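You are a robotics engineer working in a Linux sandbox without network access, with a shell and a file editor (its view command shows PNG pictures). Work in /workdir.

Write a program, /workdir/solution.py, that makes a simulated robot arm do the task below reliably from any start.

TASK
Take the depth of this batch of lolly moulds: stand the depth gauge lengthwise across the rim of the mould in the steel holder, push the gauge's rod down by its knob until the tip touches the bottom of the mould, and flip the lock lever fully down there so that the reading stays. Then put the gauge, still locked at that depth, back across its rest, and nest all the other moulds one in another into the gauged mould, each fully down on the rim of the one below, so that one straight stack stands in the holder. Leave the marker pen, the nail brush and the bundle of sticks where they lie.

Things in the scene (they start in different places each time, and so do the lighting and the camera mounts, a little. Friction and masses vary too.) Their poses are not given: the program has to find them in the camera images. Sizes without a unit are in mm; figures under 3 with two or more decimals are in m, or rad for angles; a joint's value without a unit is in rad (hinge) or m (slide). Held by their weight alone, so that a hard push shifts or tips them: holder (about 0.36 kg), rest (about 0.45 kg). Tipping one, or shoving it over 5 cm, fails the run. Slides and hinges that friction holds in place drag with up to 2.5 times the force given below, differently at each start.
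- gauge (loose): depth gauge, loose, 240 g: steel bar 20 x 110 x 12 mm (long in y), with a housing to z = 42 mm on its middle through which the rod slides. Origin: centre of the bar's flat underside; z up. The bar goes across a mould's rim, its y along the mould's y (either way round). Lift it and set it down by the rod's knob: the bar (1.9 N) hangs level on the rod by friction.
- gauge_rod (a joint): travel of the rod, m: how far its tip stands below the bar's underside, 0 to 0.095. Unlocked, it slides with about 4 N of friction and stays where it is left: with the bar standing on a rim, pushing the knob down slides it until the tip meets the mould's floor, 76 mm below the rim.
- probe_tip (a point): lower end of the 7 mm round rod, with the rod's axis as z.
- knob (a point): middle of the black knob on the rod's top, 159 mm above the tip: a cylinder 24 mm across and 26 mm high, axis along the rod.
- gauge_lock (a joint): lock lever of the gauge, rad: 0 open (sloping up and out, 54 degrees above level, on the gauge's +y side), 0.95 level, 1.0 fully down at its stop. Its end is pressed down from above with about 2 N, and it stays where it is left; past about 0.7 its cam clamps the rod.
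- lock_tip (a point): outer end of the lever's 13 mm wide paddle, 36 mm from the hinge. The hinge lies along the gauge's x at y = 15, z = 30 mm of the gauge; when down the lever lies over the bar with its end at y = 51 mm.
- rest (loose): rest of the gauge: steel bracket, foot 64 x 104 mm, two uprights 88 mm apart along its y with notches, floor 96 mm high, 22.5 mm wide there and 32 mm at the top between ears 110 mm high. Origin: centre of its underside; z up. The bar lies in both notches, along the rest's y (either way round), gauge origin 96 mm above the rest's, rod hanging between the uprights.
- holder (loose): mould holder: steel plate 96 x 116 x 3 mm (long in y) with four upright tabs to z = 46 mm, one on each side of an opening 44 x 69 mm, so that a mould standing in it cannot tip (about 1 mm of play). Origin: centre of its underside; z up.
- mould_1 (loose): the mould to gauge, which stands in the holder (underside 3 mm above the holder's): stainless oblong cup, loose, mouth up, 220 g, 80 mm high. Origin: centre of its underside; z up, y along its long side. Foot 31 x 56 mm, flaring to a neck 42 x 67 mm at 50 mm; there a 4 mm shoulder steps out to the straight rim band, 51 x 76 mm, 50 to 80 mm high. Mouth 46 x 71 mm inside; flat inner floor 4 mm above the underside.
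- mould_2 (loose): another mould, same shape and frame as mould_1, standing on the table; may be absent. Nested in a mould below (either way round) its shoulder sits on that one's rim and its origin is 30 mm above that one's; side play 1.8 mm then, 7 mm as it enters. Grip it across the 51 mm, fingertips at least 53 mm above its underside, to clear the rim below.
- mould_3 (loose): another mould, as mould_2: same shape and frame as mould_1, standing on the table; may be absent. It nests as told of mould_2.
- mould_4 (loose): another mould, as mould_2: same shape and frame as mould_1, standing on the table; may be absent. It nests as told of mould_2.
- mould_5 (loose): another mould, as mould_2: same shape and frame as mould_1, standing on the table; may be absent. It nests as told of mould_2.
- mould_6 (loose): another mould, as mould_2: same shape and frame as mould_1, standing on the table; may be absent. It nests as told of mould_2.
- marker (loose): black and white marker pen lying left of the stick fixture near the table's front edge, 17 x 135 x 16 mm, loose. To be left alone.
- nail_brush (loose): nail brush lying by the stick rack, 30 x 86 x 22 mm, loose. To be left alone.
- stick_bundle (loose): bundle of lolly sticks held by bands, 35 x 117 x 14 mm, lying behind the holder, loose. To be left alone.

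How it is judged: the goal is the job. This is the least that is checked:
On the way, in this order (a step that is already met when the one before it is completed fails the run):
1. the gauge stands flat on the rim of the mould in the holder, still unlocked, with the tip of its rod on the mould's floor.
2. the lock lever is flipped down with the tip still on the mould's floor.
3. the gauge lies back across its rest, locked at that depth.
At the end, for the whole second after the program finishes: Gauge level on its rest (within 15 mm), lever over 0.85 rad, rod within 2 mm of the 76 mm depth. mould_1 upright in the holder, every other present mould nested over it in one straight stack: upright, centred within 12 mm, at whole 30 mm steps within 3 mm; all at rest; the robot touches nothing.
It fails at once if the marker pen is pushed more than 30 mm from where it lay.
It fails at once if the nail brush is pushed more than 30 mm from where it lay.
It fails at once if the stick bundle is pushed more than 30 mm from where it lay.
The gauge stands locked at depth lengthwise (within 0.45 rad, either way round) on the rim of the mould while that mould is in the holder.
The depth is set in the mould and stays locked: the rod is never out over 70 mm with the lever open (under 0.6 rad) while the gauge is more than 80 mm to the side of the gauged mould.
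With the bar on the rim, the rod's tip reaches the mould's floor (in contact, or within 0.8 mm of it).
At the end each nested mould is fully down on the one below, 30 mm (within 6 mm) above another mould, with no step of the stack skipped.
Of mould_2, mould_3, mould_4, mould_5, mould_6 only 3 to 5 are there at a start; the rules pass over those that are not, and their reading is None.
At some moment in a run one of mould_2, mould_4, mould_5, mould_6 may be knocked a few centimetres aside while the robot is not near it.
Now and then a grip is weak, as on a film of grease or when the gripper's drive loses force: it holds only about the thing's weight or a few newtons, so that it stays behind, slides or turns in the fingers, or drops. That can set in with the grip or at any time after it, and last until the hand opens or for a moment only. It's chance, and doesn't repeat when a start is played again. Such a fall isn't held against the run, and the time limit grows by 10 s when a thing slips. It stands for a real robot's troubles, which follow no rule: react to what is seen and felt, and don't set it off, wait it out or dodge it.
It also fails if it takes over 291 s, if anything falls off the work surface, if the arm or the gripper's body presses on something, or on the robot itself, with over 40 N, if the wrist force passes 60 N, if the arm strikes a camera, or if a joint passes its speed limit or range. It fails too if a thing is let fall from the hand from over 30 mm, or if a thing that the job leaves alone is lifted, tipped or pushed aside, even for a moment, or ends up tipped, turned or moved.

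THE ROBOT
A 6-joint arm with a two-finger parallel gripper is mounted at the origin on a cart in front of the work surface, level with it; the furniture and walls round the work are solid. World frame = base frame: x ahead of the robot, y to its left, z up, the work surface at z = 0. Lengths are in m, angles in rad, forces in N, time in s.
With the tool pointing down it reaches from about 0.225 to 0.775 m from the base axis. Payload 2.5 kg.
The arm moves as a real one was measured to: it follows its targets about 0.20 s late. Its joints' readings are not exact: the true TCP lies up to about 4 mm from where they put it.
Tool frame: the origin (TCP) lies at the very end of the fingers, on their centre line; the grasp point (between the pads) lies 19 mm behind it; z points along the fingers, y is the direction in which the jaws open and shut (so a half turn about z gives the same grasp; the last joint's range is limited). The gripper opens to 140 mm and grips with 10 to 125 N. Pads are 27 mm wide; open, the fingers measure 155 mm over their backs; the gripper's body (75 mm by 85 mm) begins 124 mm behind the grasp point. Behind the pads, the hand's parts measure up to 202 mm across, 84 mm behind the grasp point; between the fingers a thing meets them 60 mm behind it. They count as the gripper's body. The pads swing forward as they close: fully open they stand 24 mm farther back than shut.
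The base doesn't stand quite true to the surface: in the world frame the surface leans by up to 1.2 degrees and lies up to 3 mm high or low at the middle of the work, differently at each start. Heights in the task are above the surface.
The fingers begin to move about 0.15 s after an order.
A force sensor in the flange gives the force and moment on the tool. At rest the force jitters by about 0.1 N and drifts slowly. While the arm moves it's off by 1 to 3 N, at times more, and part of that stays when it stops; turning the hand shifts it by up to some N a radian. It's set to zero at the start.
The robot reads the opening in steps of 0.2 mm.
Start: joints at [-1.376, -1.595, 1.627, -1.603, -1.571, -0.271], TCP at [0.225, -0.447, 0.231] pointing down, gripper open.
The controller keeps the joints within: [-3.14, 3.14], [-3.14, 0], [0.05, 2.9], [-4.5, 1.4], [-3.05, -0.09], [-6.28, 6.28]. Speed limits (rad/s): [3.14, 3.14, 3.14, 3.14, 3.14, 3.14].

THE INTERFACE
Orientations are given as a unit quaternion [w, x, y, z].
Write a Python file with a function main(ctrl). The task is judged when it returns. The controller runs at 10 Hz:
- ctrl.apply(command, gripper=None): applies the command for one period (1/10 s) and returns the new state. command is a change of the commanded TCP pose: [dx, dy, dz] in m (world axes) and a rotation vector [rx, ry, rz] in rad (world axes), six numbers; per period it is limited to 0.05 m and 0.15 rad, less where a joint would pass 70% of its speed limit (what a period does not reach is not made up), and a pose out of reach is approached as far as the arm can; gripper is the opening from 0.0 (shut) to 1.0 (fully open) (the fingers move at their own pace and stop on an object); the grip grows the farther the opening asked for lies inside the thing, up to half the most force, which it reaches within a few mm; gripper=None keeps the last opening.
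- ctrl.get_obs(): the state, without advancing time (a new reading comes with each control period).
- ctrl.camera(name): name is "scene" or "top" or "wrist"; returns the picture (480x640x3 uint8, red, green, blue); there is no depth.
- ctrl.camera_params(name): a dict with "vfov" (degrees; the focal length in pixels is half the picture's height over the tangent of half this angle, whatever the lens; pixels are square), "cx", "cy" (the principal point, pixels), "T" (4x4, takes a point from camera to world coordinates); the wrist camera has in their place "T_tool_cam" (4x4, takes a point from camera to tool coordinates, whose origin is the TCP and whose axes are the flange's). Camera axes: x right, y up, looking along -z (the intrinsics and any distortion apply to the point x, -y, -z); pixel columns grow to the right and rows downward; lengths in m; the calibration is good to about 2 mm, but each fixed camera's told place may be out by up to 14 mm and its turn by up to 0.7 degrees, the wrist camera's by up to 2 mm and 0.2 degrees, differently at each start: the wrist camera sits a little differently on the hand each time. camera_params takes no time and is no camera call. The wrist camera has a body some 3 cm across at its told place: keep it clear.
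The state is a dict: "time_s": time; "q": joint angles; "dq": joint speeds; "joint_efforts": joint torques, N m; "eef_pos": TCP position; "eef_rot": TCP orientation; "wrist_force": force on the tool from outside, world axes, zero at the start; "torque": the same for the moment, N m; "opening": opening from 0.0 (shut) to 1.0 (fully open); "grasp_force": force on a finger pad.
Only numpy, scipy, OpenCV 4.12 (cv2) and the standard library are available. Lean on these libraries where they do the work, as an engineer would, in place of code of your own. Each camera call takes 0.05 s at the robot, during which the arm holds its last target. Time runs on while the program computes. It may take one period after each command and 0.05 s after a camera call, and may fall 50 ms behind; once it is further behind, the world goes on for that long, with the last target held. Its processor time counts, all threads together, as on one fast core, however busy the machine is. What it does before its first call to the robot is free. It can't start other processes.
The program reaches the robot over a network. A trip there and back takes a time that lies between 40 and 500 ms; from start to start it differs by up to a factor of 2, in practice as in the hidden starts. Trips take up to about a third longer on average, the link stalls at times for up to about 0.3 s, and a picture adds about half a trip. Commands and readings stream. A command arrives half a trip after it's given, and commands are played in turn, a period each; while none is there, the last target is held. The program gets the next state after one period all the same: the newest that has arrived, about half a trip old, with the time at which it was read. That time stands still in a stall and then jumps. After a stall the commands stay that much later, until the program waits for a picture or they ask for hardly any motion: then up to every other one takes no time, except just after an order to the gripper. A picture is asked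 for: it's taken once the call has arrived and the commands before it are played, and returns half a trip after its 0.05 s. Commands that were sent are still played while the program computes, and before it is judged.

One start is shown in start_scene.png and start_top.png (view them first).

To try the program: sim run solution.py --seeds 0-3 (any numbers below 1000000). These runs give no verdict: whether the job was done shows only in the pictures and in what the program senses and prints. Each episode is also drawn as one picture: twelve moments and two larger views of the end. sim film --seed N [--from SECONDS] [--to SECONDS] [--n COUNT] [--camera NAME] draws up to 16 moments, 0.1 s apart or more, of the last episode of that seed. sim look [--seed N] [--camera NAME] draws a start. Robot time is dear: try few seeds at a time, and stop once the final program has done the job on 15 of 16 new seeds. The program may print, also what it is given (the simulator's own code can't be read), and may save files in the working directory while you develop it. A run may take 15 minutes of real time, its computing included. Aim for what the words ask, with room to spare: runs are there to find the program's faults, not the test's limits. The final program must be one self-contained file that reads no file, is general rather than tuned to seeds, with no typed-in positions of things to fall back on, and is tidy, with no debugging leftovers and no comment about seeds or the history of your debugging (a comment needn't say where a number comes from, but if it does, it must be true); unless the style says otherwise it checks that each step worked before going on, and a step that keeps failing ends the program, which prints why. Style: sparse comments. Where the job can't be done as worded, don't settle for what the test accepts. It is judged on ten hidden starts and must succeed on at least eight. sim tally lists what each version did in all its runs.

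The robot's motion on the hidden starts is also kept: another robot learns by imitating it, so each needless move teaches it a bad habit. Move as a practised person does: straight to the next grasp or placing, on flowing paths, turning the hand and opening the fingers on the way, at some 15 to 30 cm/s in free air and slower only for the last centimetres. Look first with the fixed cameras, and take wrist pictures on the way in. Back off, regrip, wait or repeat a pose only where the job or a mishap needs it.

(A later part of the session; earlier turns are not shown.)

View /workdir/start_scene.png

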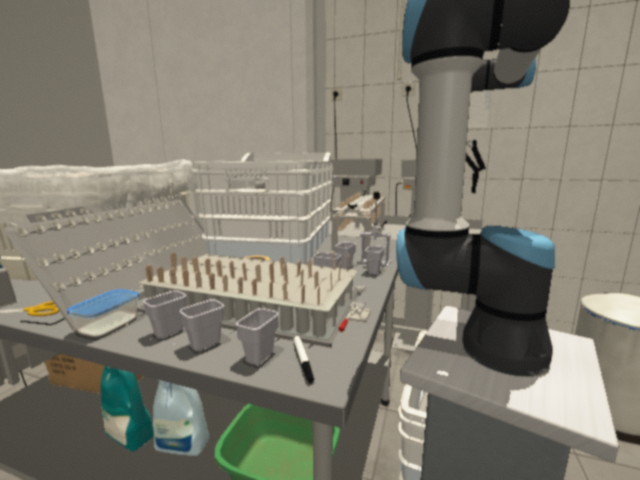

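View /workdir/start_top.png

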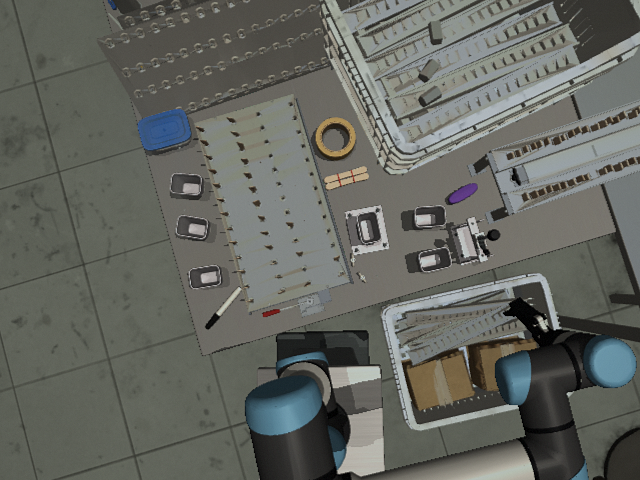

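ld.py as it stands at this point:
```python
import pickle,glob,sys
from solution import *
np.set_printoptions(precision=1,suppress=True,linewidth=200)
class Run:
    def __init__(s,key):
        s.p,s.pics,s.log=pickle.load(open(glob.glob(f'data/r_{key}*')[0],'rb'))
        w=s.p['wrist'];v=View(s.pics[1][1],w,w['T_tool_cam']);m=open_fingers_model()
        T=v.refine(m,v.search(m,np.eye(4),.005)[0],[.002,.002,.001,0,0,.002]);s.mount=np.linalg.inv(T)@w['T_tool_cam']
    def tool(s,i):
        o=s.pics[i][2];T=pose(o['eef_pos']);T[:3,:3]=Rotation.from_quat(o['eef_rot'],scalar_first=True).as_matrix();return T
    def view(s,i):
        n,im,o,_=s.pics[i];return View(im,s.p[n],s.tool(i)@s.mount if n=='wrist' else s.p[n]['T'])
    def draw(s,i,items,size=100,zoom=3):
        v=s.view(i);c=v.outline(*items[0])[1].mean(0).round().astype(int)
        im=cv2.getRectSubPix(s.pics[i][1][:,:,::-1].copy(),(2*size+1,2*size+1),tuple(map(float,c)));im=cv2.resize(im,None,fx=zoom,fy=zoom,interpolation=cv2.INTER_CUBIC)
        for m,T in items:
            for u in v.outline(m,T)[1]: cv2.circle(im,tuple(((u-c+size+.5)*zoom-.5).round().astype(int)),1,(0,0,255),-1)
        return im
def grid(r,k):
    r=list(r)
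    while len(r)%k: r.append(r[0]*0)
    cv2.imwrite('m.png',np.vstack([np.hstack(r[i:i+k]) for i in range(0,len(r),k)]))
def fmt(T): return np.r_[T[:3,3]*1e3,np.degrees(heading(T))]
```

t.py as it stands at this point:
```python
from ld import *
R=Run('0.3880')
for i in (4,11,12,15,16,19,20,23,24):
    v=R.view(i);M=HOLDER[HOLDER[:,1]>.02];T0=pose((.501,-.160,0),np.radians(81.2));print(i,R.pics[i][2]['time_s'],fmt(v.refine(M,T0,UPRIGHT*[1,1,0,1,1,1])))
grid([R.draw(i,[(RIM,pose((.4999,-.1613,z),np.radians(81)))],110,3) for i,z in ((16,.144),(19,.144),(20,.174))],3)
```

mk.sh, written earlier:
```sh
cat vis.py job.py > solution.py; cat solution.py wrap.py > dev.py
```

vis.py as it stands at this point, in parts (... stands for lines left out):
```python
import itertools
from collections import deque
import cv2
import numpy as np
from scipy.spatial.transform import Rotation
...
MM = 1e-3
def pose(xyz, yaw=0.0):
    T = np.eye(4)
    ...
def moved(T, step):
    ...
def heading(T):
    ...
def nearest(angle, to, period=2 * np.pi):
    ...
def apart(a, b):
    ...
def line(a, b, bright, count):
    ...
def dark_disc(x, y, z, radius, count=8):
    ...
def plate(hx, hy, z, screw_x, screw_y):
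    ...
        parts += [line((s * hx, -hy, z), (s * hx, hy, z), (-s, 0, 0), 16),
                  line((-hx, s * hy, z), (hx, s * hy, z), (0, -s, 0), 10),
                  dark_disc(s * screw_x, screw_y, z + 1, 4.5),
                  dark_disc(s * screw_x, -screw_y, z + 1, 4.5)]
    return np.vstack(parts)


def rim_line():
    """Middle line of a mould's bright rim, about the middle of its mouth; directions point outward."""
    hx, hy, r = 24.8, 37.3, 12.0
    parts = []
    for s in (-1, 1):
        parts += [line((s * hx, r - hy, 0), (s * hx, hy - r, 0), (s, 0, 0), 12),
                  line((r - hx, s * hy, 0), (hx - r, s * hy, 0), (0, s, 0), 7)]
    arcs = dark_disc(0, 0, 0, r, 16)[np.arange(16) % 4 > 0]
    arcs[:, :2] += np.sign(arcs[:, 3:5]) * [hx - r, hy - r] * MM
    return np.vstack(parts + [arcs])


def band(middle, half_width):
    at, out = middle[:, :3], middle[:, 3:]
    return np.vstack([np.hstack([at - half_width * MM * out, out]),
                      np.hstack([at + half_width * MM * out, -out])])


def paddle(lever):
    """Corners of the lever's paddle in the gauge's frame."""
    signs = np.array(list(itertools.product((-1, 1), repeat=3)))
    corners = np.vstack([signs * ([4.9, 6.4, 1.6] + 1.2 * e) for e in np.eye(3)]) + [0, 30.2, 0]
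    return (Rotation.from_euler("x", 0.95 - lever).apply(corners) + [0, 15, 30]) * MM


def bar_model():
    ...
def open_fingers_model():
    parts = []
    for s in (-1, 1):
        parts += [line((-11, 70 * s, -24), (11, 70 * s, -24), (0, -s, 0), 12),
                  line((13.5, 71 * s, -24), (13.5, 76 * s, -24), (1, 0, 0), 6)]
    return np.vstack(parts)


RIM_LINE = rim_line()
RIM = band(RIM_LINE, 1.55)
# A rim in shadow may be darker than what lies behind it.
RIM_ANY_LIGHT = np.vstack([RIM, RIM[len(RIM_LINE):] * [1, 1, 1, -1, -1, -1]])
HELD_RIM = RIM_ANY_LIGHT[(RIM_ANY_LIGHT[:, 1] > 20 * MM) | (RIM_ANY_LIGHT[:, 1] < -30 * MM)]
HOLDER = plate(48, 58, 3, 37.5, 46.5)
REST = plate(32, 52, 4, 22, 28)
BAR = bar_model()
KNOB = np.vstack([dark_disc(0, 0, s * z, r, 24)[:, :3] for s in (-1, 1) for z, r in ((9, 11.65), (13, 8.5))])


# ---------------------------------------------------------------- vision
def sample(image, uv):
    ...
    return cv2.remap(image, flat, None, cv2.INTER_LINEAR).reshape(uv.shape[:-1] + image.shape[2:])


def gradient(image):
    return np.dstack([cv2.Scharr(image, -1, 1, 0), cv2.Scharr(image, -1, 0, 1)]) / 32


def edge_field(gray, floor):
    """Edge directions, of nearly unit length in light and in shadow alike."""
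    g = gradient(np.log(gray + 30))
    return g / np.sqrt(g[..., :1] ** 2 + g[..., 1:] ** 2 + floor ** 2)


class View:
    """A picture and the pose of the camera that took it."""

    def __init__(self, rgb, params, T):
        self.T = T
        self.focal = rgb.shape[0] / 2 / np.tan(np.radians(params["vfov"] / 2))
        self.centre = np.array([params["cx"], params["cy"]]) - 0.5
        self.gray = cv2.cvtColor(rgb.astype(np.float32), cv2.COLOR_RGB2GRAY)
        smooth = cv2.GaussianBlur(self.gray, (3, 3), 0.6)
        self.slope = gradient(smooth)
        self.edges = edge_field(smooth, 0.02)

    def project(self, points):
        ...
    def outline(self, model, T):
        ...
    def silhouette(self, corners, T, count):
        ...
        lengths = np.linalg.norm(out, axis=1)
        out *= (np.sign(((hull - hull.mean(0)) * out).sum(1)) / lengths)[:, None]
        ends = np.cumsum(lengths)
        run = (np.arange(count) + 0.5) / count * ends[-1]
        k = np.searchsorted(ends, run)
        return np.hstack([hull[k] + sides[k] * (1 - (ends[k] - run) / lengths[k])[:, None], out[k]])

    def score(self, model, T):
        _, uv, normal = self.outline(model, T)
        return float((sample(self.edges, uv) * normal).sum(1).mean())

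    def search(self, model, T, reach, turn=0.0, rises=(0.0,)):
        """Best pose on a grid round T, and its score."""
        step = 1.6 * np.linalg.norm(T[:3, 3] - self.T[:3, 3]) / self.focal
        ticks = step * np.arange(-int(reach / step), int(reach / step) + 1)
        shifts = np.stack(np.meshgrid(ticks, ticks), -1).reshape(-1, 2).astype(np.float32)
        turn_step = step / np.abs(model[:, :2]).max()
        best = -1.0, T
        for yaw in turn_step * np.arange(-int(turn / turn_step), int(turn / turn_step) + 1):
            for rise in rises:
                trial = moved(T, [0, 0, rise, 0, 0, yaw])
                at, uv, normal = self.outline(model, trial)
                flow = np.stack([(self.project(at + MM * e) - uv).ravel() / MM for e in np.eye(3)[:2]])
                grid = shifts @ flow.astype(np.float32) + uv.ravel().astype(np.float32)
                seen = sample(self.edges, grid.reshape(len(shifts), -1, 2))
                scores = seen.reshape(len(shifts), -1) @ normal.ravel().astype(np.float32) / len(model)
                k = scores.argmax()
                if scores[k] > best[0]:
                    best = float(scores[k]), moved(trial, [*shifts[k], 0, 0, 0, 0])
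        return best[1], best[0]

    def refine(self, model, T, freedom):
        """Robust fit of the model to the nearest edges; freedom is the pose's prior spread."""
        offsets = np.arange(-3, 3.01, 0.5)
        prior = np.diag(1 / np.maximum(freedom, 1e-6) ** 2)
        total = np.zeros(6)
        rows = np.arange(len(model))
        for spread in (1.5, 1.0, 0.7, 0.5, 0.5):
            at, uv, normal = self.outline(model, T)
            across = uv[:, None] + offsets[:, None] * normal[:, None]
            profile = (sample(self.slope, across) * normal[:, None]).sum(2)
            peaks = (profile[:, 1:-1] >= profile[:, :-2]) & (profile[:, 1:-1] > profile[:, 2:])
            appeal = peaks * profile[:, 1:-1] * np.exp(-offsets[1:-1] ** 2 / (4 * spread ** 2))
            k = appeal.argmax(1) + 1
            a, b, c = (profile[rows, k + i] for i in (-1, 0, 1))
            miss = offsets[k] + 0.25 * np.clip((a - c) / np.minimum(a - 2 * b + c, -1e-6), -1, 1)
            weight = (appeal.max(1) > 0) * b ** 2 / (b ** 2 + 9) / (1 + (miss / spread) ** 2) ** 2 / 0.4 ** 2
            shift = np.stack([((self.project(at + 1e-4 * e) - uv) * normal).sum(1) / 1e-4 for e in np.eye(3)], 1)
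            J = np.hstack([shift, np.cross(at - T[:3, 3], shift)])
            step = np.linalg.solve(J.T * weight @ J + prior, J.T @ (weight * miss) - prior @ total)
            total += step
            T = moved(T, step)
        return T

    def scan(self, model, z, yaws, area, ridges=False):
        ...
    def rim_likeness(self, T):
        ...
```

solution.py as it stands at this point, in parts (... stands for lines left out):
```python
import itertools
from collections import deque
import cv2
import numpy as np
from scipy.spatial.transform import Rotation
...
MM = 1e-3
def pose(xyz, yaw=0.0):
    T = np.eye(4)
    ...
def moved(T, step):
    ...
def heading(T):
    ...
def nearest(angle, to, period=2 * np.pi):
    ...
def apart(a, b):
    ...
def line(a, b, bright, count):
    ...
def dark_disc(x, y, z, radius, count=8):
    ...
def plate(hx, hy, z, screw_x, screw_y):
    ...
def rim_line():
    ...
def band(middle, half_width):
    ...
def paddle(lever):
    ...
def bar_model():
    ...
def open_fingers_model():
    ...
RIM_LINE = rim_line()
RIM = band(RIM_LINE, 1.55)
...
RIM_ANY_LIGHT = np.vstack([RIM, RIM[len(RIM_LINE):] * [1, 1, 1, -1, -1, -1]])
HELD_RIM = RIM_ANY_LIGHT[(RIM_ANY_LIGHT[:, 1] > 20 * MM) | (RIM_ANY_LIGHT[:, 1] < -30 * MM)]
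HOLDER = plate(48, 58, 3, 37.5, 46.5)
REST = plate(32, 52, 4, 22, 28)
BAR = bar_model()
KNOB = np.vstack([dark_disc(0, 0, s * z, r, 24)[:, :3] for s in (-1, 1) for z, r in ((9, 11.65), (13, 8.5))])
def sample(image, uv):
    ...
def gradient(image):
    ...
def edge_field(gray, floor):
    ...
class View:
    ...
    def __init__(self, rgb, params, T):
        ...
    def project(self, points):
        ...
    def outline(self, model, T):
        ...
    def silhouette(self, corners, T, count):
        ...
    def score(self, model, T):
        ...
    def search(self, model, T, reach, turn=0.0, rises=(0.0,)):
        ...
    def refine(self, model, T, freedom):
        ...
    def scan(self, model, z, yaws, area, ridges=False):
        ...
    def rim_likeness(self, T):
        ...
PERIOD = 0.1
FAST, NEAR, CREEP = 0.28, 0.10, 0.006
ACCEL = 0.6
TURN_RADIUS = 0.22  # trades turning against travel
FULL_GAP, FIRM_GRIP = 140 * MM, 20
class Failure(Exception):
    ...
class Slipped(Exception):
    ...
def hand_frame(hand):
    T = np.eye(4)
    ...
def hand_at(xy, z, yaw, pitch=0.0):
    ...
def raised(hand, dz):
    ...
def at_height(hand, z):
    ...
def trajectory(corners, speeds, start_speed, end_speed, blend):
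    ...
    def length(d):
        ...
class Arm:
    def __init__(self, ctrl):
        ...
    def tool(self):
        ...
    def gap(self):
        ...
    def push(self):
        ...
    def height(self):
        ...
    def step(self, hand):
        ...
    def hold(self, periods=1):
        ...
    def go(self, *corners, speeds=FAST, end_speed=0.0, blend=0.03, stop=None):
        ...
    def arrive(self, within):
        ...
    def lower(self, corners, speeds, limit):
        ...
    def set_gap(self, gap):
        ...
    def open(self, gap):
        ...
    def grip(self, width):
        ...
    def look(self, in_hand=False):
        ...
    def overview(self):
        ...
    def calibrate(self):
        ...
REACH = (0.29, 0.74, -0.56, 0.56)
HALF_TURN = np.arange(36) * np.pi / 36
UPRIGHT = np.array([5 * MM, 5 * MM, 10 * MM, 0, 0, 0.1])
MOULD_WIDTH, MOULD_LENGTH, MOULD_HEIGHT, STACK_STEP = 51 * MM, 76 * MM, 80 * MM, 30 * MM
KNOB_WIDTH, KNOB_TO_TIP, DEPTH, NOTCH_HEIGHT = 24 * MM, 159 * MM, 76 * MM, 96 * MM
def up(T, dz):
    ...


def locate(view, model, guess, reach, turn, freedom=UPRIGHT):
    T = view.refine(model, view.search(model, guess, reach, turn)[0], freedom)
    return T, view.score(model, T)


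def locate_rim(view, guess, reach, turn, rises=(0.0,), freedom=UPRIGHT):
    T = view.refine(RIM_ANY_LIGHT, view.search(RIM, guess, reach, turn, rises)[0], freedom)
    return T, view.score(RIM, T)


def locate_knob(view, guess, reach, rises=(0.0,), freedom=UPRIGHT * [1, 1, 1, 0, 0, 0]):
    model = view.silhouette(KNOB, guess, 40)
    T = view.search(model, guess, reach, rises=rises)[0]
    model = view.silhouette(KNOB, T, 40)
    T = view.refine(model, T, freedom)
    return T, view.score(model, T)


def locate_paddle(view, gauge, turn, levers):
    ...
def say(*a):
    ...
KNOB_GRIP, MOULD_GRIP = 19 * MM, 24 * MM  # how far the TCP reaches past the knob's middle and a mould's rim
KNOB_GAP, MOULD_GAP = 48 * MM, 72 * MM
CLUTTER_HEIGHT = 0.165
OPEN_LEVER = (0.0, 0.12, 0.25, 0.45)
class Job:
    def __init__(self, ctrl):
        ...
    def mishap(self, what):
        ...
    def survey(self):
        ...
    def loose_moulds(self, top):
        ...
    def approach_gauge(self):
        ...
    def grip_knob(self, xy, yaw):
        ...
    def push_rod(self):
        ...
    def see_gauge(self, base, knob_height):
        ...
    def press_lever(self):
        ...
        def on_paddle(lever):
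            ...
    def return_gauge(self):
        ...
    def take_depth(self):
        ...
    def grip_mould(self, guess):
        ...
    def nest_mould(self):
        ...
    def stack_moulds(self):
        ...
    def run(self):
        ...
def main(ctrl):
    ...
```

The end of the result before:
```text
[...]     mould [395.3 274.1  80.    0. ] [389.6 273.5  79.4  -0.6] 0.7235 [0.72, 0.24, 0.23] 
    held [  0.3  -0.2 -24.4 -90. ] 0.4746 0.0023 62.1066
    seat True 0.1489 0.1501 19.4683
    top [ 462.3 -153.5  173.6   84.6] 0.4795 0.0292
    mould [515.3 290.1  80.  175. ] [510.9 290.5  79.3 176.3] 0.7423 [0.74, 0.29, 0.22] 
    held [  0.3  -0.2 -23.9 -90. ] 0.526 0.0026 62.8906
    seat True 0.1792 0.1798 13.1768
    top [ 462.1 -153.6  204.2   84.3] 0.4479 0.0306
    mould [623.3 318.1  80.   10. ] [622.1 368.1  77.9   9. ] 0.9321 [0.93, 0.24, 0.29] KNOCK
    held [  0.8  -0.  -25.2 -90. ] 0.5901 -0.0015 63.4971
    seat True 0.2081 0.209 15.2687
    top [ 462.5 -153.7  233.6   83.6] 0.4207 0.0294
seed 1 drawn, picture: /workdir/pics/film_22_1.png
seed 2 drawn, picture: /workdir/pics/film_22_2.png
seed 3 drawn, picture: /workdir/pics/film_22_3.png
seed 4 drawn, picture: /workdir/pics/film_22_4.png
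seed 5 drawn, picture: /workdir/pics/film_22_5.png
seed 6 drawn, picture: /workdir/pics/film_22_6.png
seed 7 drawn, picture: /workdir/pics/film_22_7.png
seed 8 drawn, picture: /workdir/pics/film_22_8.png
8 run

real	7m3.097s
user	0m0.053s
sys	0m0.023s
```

```bash
cd /workdir; cat > t.py <<'E'
from ld import *
r=[]
for key,ids in [('0.4017',(9,15,20)),('0.3552',(7,8,13,15,16,17)),('0.3629',(12,13,14))]:
    R=Run(key)
    for i in ids:
        n,im,o,k=R.pics[i];im=cv2.resize(im[110:390,150:430,::-1],(500,500),interpolation=cv2.INTER_CUBIC);cv2.putText(im,f"{key} {i} {o['time_s']:.1f}",(5,20),0,.6,(0,255,255),2);r.append(im)
        print(key,i,[(round(x[2]['time_s'],2),round(x[2]['eef_pos'][2]*1e3,1)) for x in R.log[k-3:k]],round(o['time_s'],2),round(o['eef_pos'][2]*1e3,1),[(round(x[2]['time_s'],2),round(x[2]['eef_pos'][2]*1e3,1)) for x in R.log[k:k+1]])
grid(r,4)
E
python3 t.py
```

View /workdir/m.png

```text
0.4017 9 [(27.68, np.float64(145.0)), (27.78, np.float64(145.0)), (27.88, np.float64(145.0))] 28.05 145.0 [(28.14, np.float64(145.0))]
0.4017 15 [(46.31, np.float64(162.3)), (46.4, np.float64(153.7)), (46.51, np.float64(148.2))] 46.62 146.0 [(46.85, np.float64(145.1))]
0.4017 20 [(63.39, np.float64(179.2)), (63.49, np.float64(179.1)), (63.6, np.float64(179.1))] 63.74 179.2 [(63.84, np.float64(179.2))]
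0.3552 7 [(27.02, np.float64(164.0)), (27.12, np.float64(157.7)), (27.23, np.float64(153.6))] 27.35 151.6 [(27.45, np.float64(151.1))]
0.3552 8 [(29.66, np.float64(85.8)), (29.76, np.float64(86.0)), (29.85, np.float64(85.9))] 29.98 85.9 [(30.07, np.float64(86.0))]
0.3552 13 [(48.11, np.float64(227.1)), (48.21, np.float64(219.3)), (48.3, np.float64(215.2))] 48.42 212.9 [(48.52, np.float64(212.3))]
0.3552 15 [(53.75, np.float64(163.3)), (53.85, np.float64(153.8)), (53.95, np.float64(148.5))] 54.08 146.0 [(54.17, np.float64(145.4))]
0.3552 16 [(58.98, np.float64(257.4)), (59.08, np.float64(251.8)), (59.17, np.float64(246.5))] 59.36 242.8 [(59.47, np.float64(242.3))]
0.3552 17 [(60.26, np.float64(208.6)), (60.36, np.float64(214.2)), (60.46, np.float64(218.4))] 60.58 220.4 [(60.68, np.float64(220.9))]
0.3629 12 [(42.32, np.float64(164.6)), (42.42, np.float64(154.7)), (42.5, np.float64(149.6))] 42.66 146.0 [(42.75, np.float64(145.4))]
0.3629 13 [(47.46, np.float64(231.2)), (47.56, np.float64(222.8)), (47.64, np.float64(218.2))] 47.81 214.7 [(47.86, np.float64(214.4))]
0.3629 14 [(49.21, np.float64(149.0)), (49.32, np.float64(149.4)), (49.42, np.float64(149.0))] 49.55 149.2 [(49.66, np.float64(149.3))]
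```

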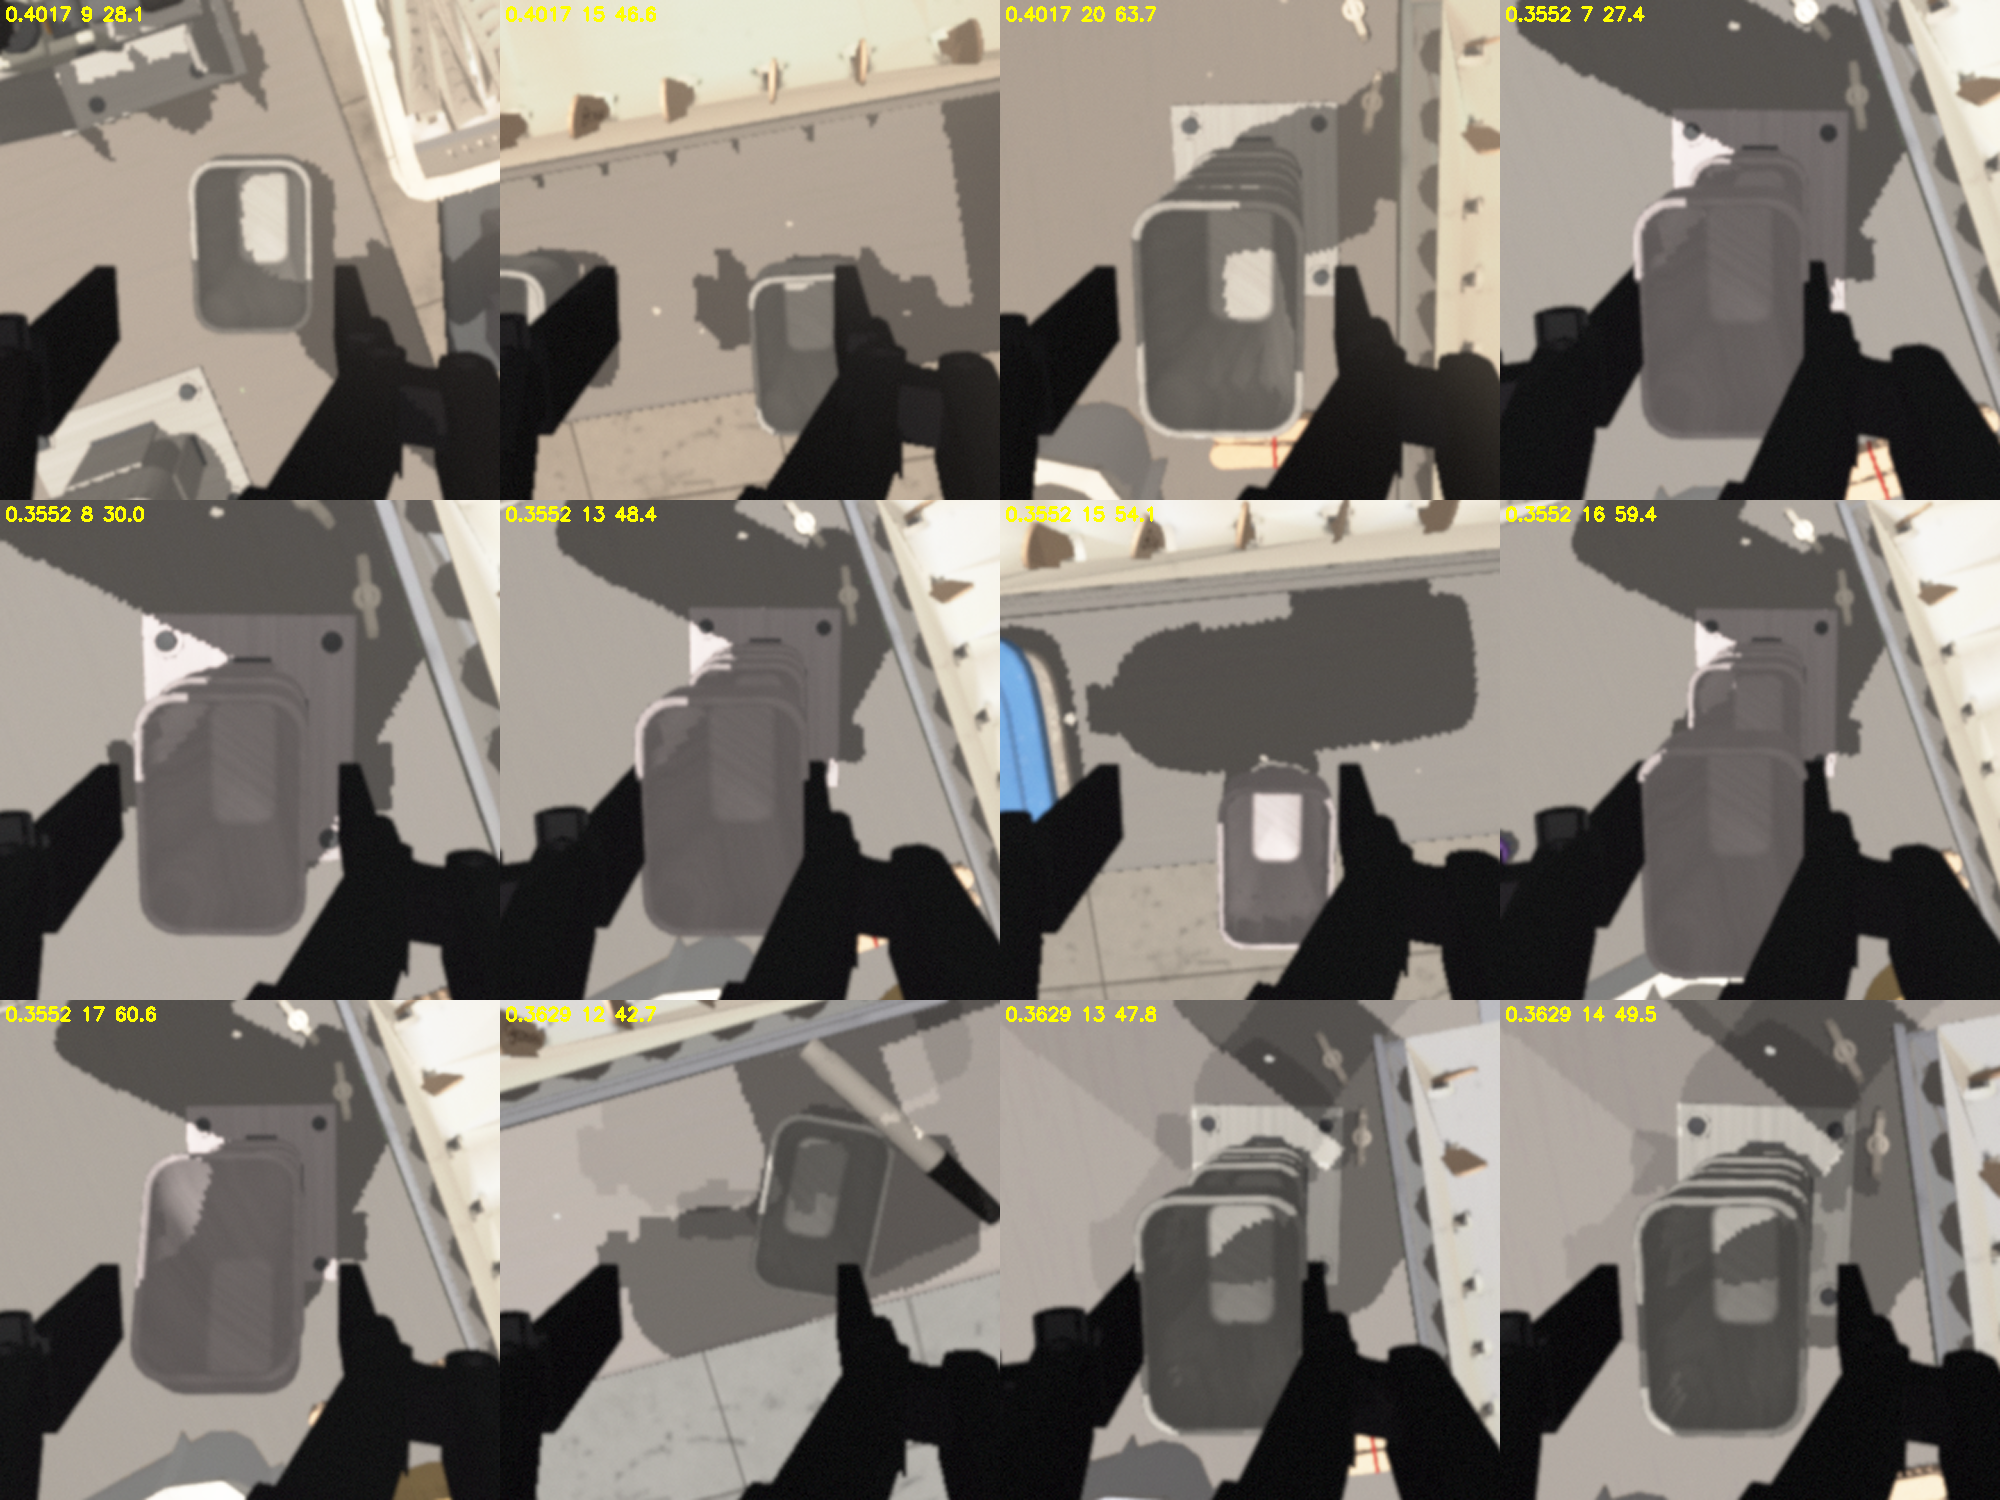

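```bash
cd /workdir; cat > ds.py <<'E'
from ld import *
KEYS=['0.3880','0.4017','0.3653','0.3552','0.3983','0.3587','0.3838','0.3629','0.3672']
def kinds(R):
    out=[]
    for i,(n,im,o,k) in enumerate(R.pics):
        if n!='wrist': continue
        g=o['opening']*140;p=o['eef_pos'];near=np.hypot(p[0]-.49,p[1]+.155)<.05
        if 44<g<52 and o['grasp_force']>5 and near: out.append((i,'held'))
        elif 68<g<76 and near: out.append((i,'top'))
        elif 68<g<76 and p[2]<.16: out.append((i,'hover'))
    return out
E
cat > t.py <<'E'
from ds import *
r=[]
for key in ['0.3653','0.3838','0.3587']:
    R=Run(key);acc=[[],[]]
    for i,k in kinds(R):
        if k=='held': continue
        v=R.view(i);t=R.tool(i);T0=pose([*t[:2,3],t[2,3]+.024 if k=='top' else .08],heading(t)-np.pi/2)
        T,s=locate_rim(v,T0,.008,.1,(-.005,0,.005))
        if s<.45 or len(r)>=8 or (k=='hover' and key!='0.3653') or (k=='top' and t[2,3]>.1): continue
        for z in (0,-.076):
            a=np.arange(-.045,.045,.0002);x,y=np.meshgrid(a,-a);W=np.dstack([x,y,z+0*x])@T[:3,:3].T+T[:3,3]
            g=cv2.cvtColor(cv2.remap(v.gray,v.project(W).astype('f'),None,cv2.INTER_CUBIC).clip(0,255).astype('u1'),cv2.COLOR_GRAY2BGR)
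            for q in range(0,450,25):
                for w in range(0,450,25): cv2.circle(g,(q,w),1 if (q,w)!=(225,225) else 3,(0,0,255),-1)
            r.append(g)
grid(r,4)
E
python3 t.py
```

View /workdir/m.png

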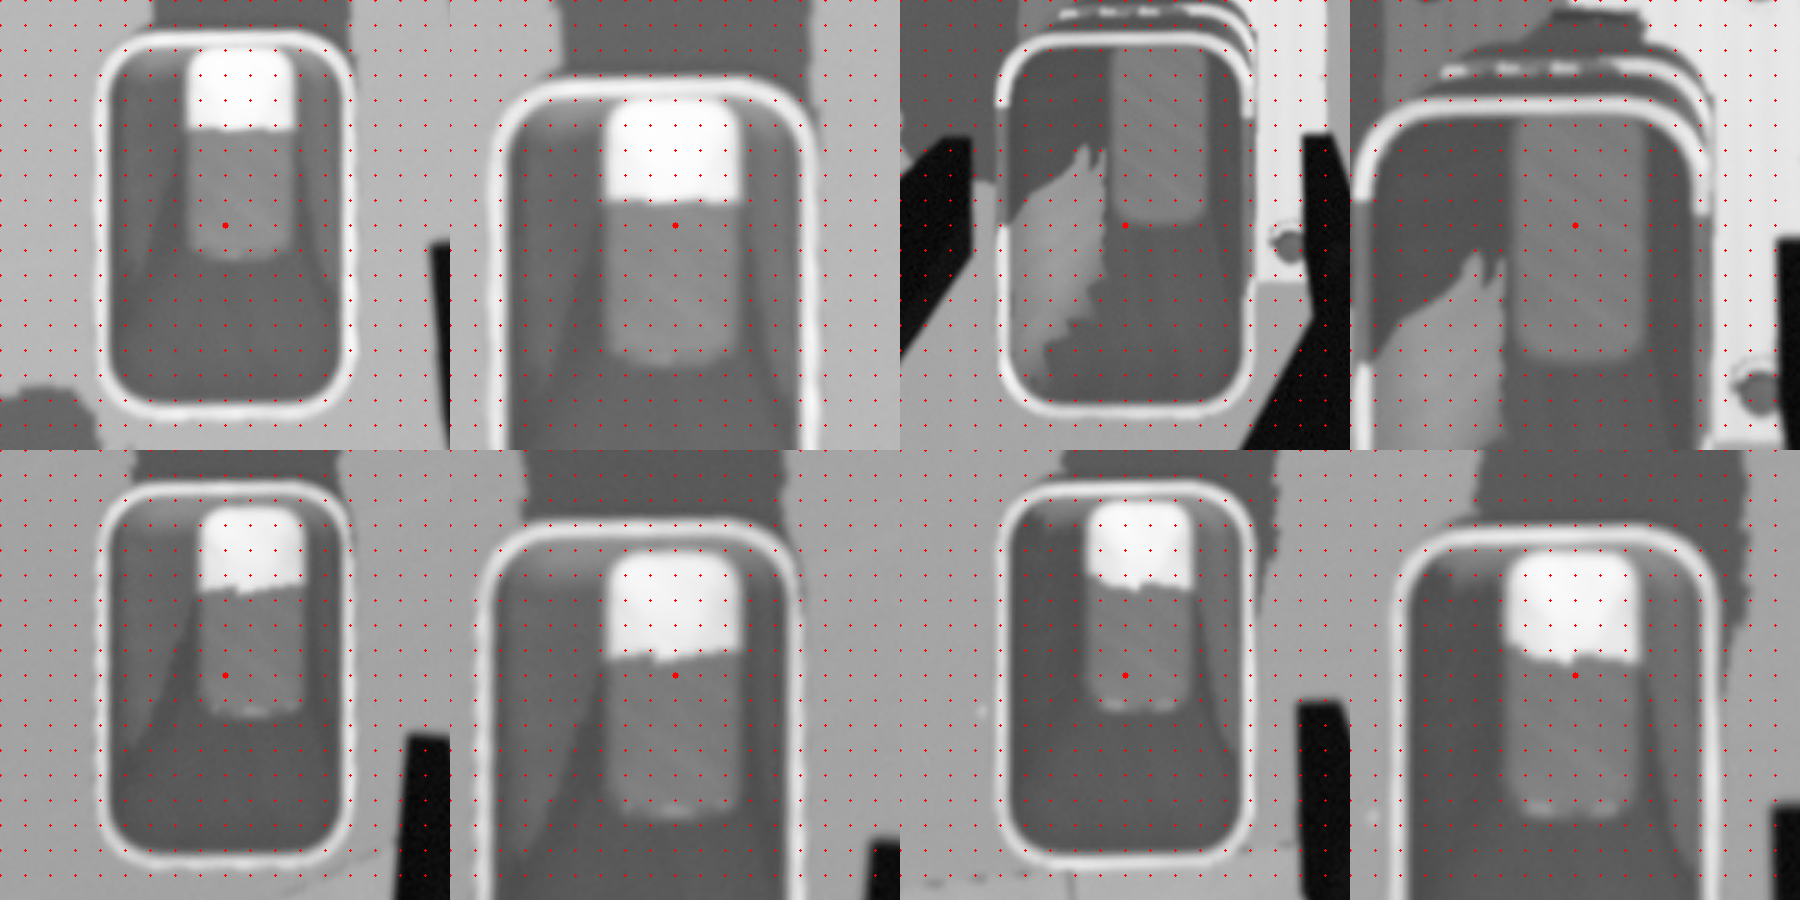

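```bash
cd /workdir; python3 - <<'E'
s=open('vis.py').read()
a=s.index('def rim_line');b=s.index('def paddle')
s=s[:a]+'''def oblong(hx, hy, radius, z, spacing):
    """A rounded rectangle, darker inside."""
    x, y = hx - radius, hy - radius
    parts = [dark_disc(0, 0, z, radius, 16)[np.arange(16) % 4 > 0]]
    parts[0][:, :2] += np.sign(parts[0][:, 3:5]) * [x * MM, y * MM]
    for s in (-1, 1):
        parts += [line((s * hx, -y, z), (s * hx, y, z), (s, 0, 0), round(2 * y / spacing)),
                  line((-x, s * hy, z), (x, s * hy, z), (0, s, 0), round(2 * x / spacing))]
    return np.vstack(parts)


def negative(model):
    return model * [1, 1, 1, -1, -1, -1]


'''+s[b:]
a=s.index('RIM_LINE = ');b=s.index('HOLDER = plate')
s=s[:a]+'''RIM_LINE = oblong(24.8, 37.3, 12, 0, 4)
MOUTH = oblong(23.3, 35.8, 10.5, 0, 3)
LIP = oblong(26.2, 38.7, 13.4, 0, 3.2)
SHOULDER = oblong(25.5, 38, 12.5, -30, 4)
FLOOR = negative(oblong(13.4, 26.4, 6, -76, 3))
RIM = np.vstack([MOUTH, negative(LIP)])
'''+s[b:]
s=s.replace('''def edge_field(gray, floor):
    """Edge directions, of nearly unit length in light and in shadow alike."""
    g = gradient(np.log(gray + 30))
    return g / np.sqrt(g[..., :1] ** 2 + g[..., 1:] ** 2 + floor ** 2)


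''','')
s=s.replace('''        smooth = cv2.GaussianBlur(self.gray, (3, 3), 0.6)
        self.slope = gradient(smooth)
        self.edges = edge_field(smooth, 0.02)
''','''        self.slope = gradient(cv2.GaussianBlur(self.gray, (5, 5), SIG))
        # Edge directions of nearly unit length, in light and in shadow alike.
        self.edges = self.slope / np.sqrt(self.slope[..., :1] ** 2 + self.slope[..., 1:] ** 2 + FLOOR_ ** 2)

    def ignore_fingers(self):
        black = np.median(self.gray[-20:, 220:380])
        dark = self.gray < (black + np.percentile(self.gray[:240], 3)) / 2
        hidden = cv2.dilate(dark.astype(np.uint8), np.ones((7, 7), np.uint8)) > 0
        self.slope[hidden] = self.edges[hidden] = 0
        return self
''')
s=s.replace("MM = 1e-3\n","MM = 1e-3\nSIG, FLOOR_ = 0.8, 1.2\n")
s=s.replace('''    def score(self''','''    def mould(self, T):
        """Model of the edges of an open mould at T that show from here."""
        eye = (self.T[:3, 3] - T[:3, 3]) @ T[:3, :3]
        through = FLOOR[:, :2] + (eye[:2] - FLOOR[:, :2]) * (FLOOR[:, 2:3] / (FLOOR[:, 2:3] - eye[2]))
        lip_lean, shoulder_lean = (((eye - m[:, :3]) * m[:, 3:]).sum(1) / eye[2] for m in (LIP, SHOULDER))
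        return np.vstack([RIM, LIP[lip_lean < 0.02], SHOULDER[shoulder_lean > 0.08],
                          FLOOR[(np.abs(through) < [21 * MM, 33.5 * MM]).all(1)]])

    def score(self''')
s=s.replace("return float((sample(self.edges, uv) * normal).sum(1).mean())","return float((sample(self.edges, uv) * normal).sum(1).clip(0).mean())")
s=s.replace('''                scores = seen.reshape(len(shifts), -1) @ normal.ravel().astype(np.float32) / len(model)
''','''                scores = np.einsum("spd,pd->sp", seen, normal.astype(np.float32)).clip(0).mean(1)
''')
s=s.replace("b ** 2 / (b ** 2 + 9)","b ** 2 / (b ** 2 + 3)")
open('vis.py','w').write(s)
j=open('job.py').read()
a=j.index('def locate_rim');b=j.index('def locate_knob')
j=j[:a]+'''def locate_rim(view, guess, reach, turn, rises=(0.0,), freedom=UPRIGHT):
    T = view.search(view.mould(guess), guess, reach, turn, rises)[0]
    T = view.refine(view.mould(T), T, freedom)
    return T, view.score(view.mould(T), T)


'''+j[b:]
open('job.py','w').write(j)
E
sh mk.sh
cat > t.py <<'E'
from ds import *
import solution,time
FREE=UPRIGHT+[0,0,0,.015,.015,0]
for key in KEYS:
    R=Run(key);print(key)
    for i,k in kinds(R):
        v=R.view(i).ignore_fingers();t=R.tool(i);t0=time.process_time()
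        if k=='hover':
            nxt=[o for c,g,o in R.log[R.pics[i][3]:] if o['grasp_force']>20][0]['eef_pos']
            T,s=locate_rim(v,pose([*nxt[:2],.082],heading(t)-np.pi/2),.008,.35,np.arange(-12,13,4)*MM,FREE);z=T[2,3]-nxt[2]
            print('  hover',fmt(T),(T[:2,2]*57).round(1),f'{s:.2f} rel {z*1e3:.1f} ({time.process_time()-t0:.2f})',end='')
        elif k=='held':
            T,s=locate_rim(v,pose([*t[:2,3],t[2,3]+.02],heading(t)-np.pi/2),.008,0,np.arange(-12,13,3)*MM,FREE+[0,0,0,.02,.02,-.09]);H=np.linalg.inv(t)@T
            print(' | held',fmt(H),(H[:2,2]*57).round(1),f'{s:.2f}',end='')
        else:
            T,s=locate_rim(v,pose([*t[:2,3],t[2,3]+.02],heading(t)-np.pi/2),.008,.06,np.arange(-12,13,3)*MM,FREE)
            print(' | top',fmt(T),(T[:2,2]*57).round(1),f'{s:.2f}')
E
python3 t.py
```

```text
0.3880
  hover [ 535.6 -280.1   79.4  177.7] [-0.6 -0.5] 0.67 rel 20.0 (0.22) | held [ -0.1  -0.1 -21.5  90.2] [0.6 0.3] 0.44 | top [ 500.  -161.6  113.6   81. ] [-0.6 -0.4] 0.69
  hover [ 407.8 -290.8   80.5  171.3] [-0.6 -0.5] 0.70 rel 20.1 (0.18) | held [ -0.7  -0.1 -19.8  90.4] [0.6 0.4] 0.43 | top [ 500.1 -161.5  144.    80.8] [-0.3 -0.3] 0.68
  hover [ 511.9  295.8   87.1 -173.8] [-0.4 -0.8] 0.68 rel 20.9 (0.23) | held [  0.2  -0.  -21.2  90.1] [0.8 0.2] 0.46 | top [ 497.2 -161.2  174.3   81. ] [-0.2 -0.3] 0.69
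  hover [ 401.4  289.8   86.9 -175.7] [-0.4 -0.7] 0.68 rel 20.4 (0.19) | held [  0.   -0.  -20.1  90.4] [0.9 0.3] 0.44 | top [ 497.7 -161.   204.1   82.8] [-0.3 -0.3] 0.69
  hover [ 624.5  316.    87.6 -169.7] [-0.4 -0.8] 0.68 rel 20.7 (0.20) | held [  0.2   0.1 -21.5  89.9] [0.6 0.4] 0.43 | top [ 497.6 -161.   234.2   83.5] [-0.3 -0.3] 0.68
0.4017
  hover [ 533.1 -270.6   79.  -174. ] [0.5 0.2] 0.76 rel 23.9 (0.19) | held [  0.1   0.1 -24.4  90. ] [-0.1 -0.6] 0.48 | top [ 498.6 -145.2  112.9  104.1] [0.4 0.1] 0.71
  hover [ 407.  -292.2   81.1  175.3] [0.4 0.2] 0.77 rel 14.4 (0.18) | held [ -1.7  -0.3 -13.1  90. ] [-0.2 -0.5] 0.48 | top [ 498.9 -145.1  143.   104.3] [0.5 0.3] 0.69
  hover [ 393.4  270.2   79.7 -167.6] [ 0.6 -0.2] 0.76 rel 23.7 (0.16) | held [  0.3  -0.1 -23.1  90.3] [ 0.1 -0.6] 0.51 | top [ 499.6 -145.1  172.8  103.8] [0.4 0.1] 0.70
  hover [ 482.1  330.8   74.6 -173.7] [-0.1 -0.7] 0.41 rel 18.6 (0.17)  hover [ 481.9  331.    74.5 -173. ] [-0.2 -0.7] 0.41 rel 18.4 (0.19)  hover [ 481.5  329.5   79.5 -172.1] [ 0.7 -0.2] 0.77 rel 23.5 (0.18) | held [  0.3   0.  -24.1  90.3] [ 0.  -0.6] 0.50 | top [ 500.  -144.9  202.   103. ] [-0.5 -0.1] 0.71
  hover [ 626.9  338.7   77.2 -178.8] [ 0.5 -0.3] 0.77 rel 14.6 (0.18) | held [ -0.5  -0.  -15.7  89. ] [ 0.  -0.6] 0.48 | top [ 500.6 -144.2  232.2  104.1] [-0.3 -0.1] 0.71
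0.3653
  hover [ 409.5 -293.8   75.2 -179.1] [-0.4 -0.6] 0.72 rel 23.3 (0.22) | held [  0.2   0.1 -23.9  89.8] [0.5 0.2] 0.52 | top [ 484.7 -157.9  110.8  101.2] [-0.5 -0.6] 0.74
  hover [390.3 281.5  83.1 170.6] [-0.4 -1.2] 0.76 rel 22.4 (0.22) | held [  0.5   0.1 -22.8  89.8] [ 0.9 -0. ] 0.51 | top [ 485.2 -158.2  140.9  101.2] [-0.5 -0.6] 0.76
  hover [ 504.   315.9   83.3 -170.8] [-0.2 -1.4] 0.73 rel 22.4 (0.17) | held [  0.3  -0.2 -23.9  89.9] [ 0.8 -0.4] 0.56 | top [ 485.2 -158.5  170.6  101.3] [-0.5 -0.6] 0.73
  hover [ 606.1  344.2   85.3 -173.2] [-0.3 -0.9] 0.56 rel 22.0 (0.17) | held [ -0.2  -0.5 -20.   90.1] [0.7 0.3] 0.50 | top [ 485.6 -158.8  201.   100.9] [-0.4 -0.5] 0.74
0.3552
  hover [ 528.4 -286.5   76.2  177.8] [-1.6 -0.1] 0.70 rel 23.5 (0.15) | held [  0.2  -0.4 -24.4  90.2] [0.3 0.8] 0.43 | top [ 482.  -155.7  109.6   83.8] [-1.2 -0.1] 0.66
  hover [386.6 271.3  77.3 170.6] [-1.4 -0.7] 0.69 rel 22.3 (0.18) | held [  0.1  -0.1 -21.5  89.9] [0.7 0.1] 0.49 | top [ 482.9 -156.2  139.6   84.5] [-1.2 -0. ] 0.67
  hover [ 508.1  317.8   80.  -173.3] [-1.2 -0.9] 0.69 rel 22.7 (0.16) | held [  0.3  -0.  -22.9  90. ] [0.5 0.5] 0.43 | top [ 481.1 -155.3  170.3   83.9] [-0.6 -0.2] 0.67
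  hover [ 614.9  380.3   67.8 -170.6] [-0.2 -0.7] 0.43 rel 7.1 (0.17) | held [ -8.   -0.6 -32.1  89.9] [1.2 0.3] 0.26 | top [ 476.8 -155.2  232.3   81.4] [-0.  -0.4] 0.42
0.3983
  hover [ 536.3 -291.8   83.4 -179.8] [0.2 0.5] 0.75 rel 24.1 (0.16) | held [  0.   -1.  -19.   89.8] [ 0.4 -0.7] 0.53 | top [ 508.9 -147.9  116.6  105. ] [0.3 0.2] 0.73
  hover [ 406.1 -286.9   85.4 -168. ] [0.2 0.5] 0.76 rel 24.1 (0.17) | held [ -0.8  -0.4 -20.6  90.2] [ 0.  -0.3] 0.52 | top [ 509.8 -147.9  146.2  104.9] [0.4 0.2] 0.73
  hover [392.1 290.6  82.2 173.3] [ 0.4 -0.1] 0.75 rel 23.7 (0.17) | held [  0.2  -1.  -19.2  89.9] [ 0.6 -0.7] 0.54 | top [ 509.9 -147.8  176.8  104.4] [0.4 0.3] 0.69
  hover [ 510.   307.4   81.1 -177.4] [0.3 0.1] 0.73 rel 23.4 (0.18) | held [  0.2  -0.5 -21.2  89.9] [ 0.3 -0.4] 0.53 | top [ 510.5 -148.   206.7  103.9] [0.4 0.2] 0.69
  hover [ 621.2  339.1   80.7 -175.2] [ 0.3 -0.1] 0.72 rel 23.4 (0.21) | held [  0.1  -0.5 -20.4  89.8] [ 0.4 -0.4] 0.55 | top [ 510.5 -148.1  237.   104. ] [0.4 0.2] 0.69
0.3587
  hover [ 535.9 -281.    75.  -171.9] [-0.5 -0.2] 0.76 rel 23.4 (0.20) | held [ -0.   -0.5 -20.9  90.1] [-0.   0.1] 0.55 | top [ 510.9 -151.2  110.5   98.5] [-0.2 -1. ] 0.74
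  hover [ 410.8 -294.5   75.   171. ] [-0.3 -0.3] 0.77 rel 23.6 (0.13) | held [ -0.6  -0.2 -22.8  90.2] [0.7 0. ] 0.52 | top [ 511.1 -151.8  140.7   98.2] [-0.2 -0.9] 0.71
  hover [385.1 271.7  83.7 177.4] [-0.2 -0.2] 0.76 rel 23.4 (0.14) | held [  0.4  -0.1 -24.   90. ] [1.2 0. ] 0.52 | top [ 511.9 -152.1  170.6   98.5] [-0.2 -0.9] 0.73
  hover [ 627.2  333.1   85.5 -174.1] [-0.3 -0.8] 0.76 rel 23.2 (0.15) | held [  0.1  -0.4 -22.1  90. ] [1.3 0.2] 0.55 | top [ 512.5 -152.2  200.7   99.3] [-0.3 -0.9] 0.73
0.3838
  hover [ 530.9 -289.6   80.5  174.4] [ 0.4 -0.1] 0.76 rel 23.8 (0.21) | held [  0.5  -0.2 -24.2  90. ] [ 0.2 -0.6] 0.56 | top [ 479.7 -151.4  115.9  106.3] [ 0.4 -0.1] 0.73
  hover [ 427.3 -251.3   82.2  168.5] [ 0.4 -0.2] 0.73 rel 23.9 (0.17) | held [ -0.9  -0.3 -21.   90.3] [ 0.4 -0.4] 0.51 | top [ 481.1 -151.6  145.   106.4] [ 0.5 -0.2] 0.73
  hover [ 400.8  270.5   83.9 -175.4] [0.5 0. ] 0.75 rel 23.8 (0.15) | held [  0.5  -0.5 -20.9  90.3] [-1.5 -0.6] 0.52 | top [ 481.6 -151.6  175.5  106.7] [ 0.4 -0.1] 0.72
  hover [ 514.1  295.1   83.5 -174.7] [ 0.5 -0.3] 0.75 rel 23.5 (0.19) | held [  0.2  -0.4 -21.2  90.2] [ 0.8 -0.5] 0.55 | top [ 482.3 -151.9  205.6  106.6] [ 0.4 -0.2] 0.71
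  hover [ 625.6  337.6   81.9 -176.9] [ 0.5 -0.5] 0.74 rel 23.7 (0.17) | held [  0.4  -0.6 -19.7  90. ] [ 0.7 -0.6] 0.54 | top [ 483.3 -151.8  235.5  106.9] [ 0.6 -0. ] 0.72
0.3629
  hover [ 413.7 -282.    77.3  171.9] [-0.6 -0.1] 0.75 rel 23.1 (0.16) | held [  0.1  -0.3 -21.6  90.5] [0.8 0.4] 0.48 | top [ 468.4 -154.9  112.5   94.9] [-0.7 -0.7] 0.72
  hover [507.9 290.1  87.1 172.7] [-0.7 -0.7] 0.72 rel 22.6 (0.16) | held [  0.3   0.  -22.8  90.2] [1.2 0.7] 0.49 | top [ 467.8 -155.   142.8   95.5] [-0.8 -0.7] 0.70
  hover [355.  268.6  84.5 169.2] [-0.4 -0.9] 0.68 rel 22.7 (0.13) | held [  0.3  -0.2 -22.   90.3] [1.1 0.5] 0.49 | top [ 469.8 -156.8  172.6   95.9] [-0.7 -0.9] 0.73
  hover [625.8 312.1  89.3 168. ] [-0.7 -0.6] 0.71 rel 22.9 (0.17) | held [  0.1  -0.2 -20.3  90.3] [1.2 0.7] 0.48 | top [ 469.6 -157.2  202.6   95.9] [-0.6 -0.6] 0.71
0.3672
  hover [ 414.4 -285.8   79.9  171.8] [0.1 0.3] 0.76 rel 23.9 (0.15) | held [ -0.5  -1.3 -18.3  90. ] [ 0.1 -0.5] 0.53 | top [ 463.4 -154.1  113.4   86.3] [0.1 0. ] 0.72
  hover [ 530.5 -289.8   80.5  173.6] [-0.  -0.1] 0.76 rel 23.5 (0.15) | held [ -1.7  -1.  -18.1  90.4] [ 0.4 -1.1] 0.55 | top [ 462.2 -153.7  144.    85.3] [0.2 0.2] 0.70
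  hover [389.6 273.4  79.7 179.4] [ 0.2 -0.5] 0.75 rel 23.8 (0.15) | held [ -0.3  -0.9 -19.8  90.1] [ 0.3 -0.5] 0.55 | top [ 462.2 -153.6  173.7   84.6] [0.1 0.1] 0.70
  hover [510.8 290.3  79.7 176.2] [ 0.1 -0.4] 0.75 rel 23.8 (0.18) | held [ -0.2  -0.8 -20.6  90.2] [ 0.5 -0.4] 0.53 | top [ 462.5 -153.7  203.5   84.1] [0.1 0. ] 0.71
  hover [ 622.1  368.    78.  -170.9] [ 0.1 -0.3] 0.74 rel 23.4 (0.13) | held [ -0.2  -1.1 -19.5  90.1] [ 0.5 -0.4] 0.56 | top [ 462.6 -153.8  233.5   83.7] [0.1 0. ] 0.71
```

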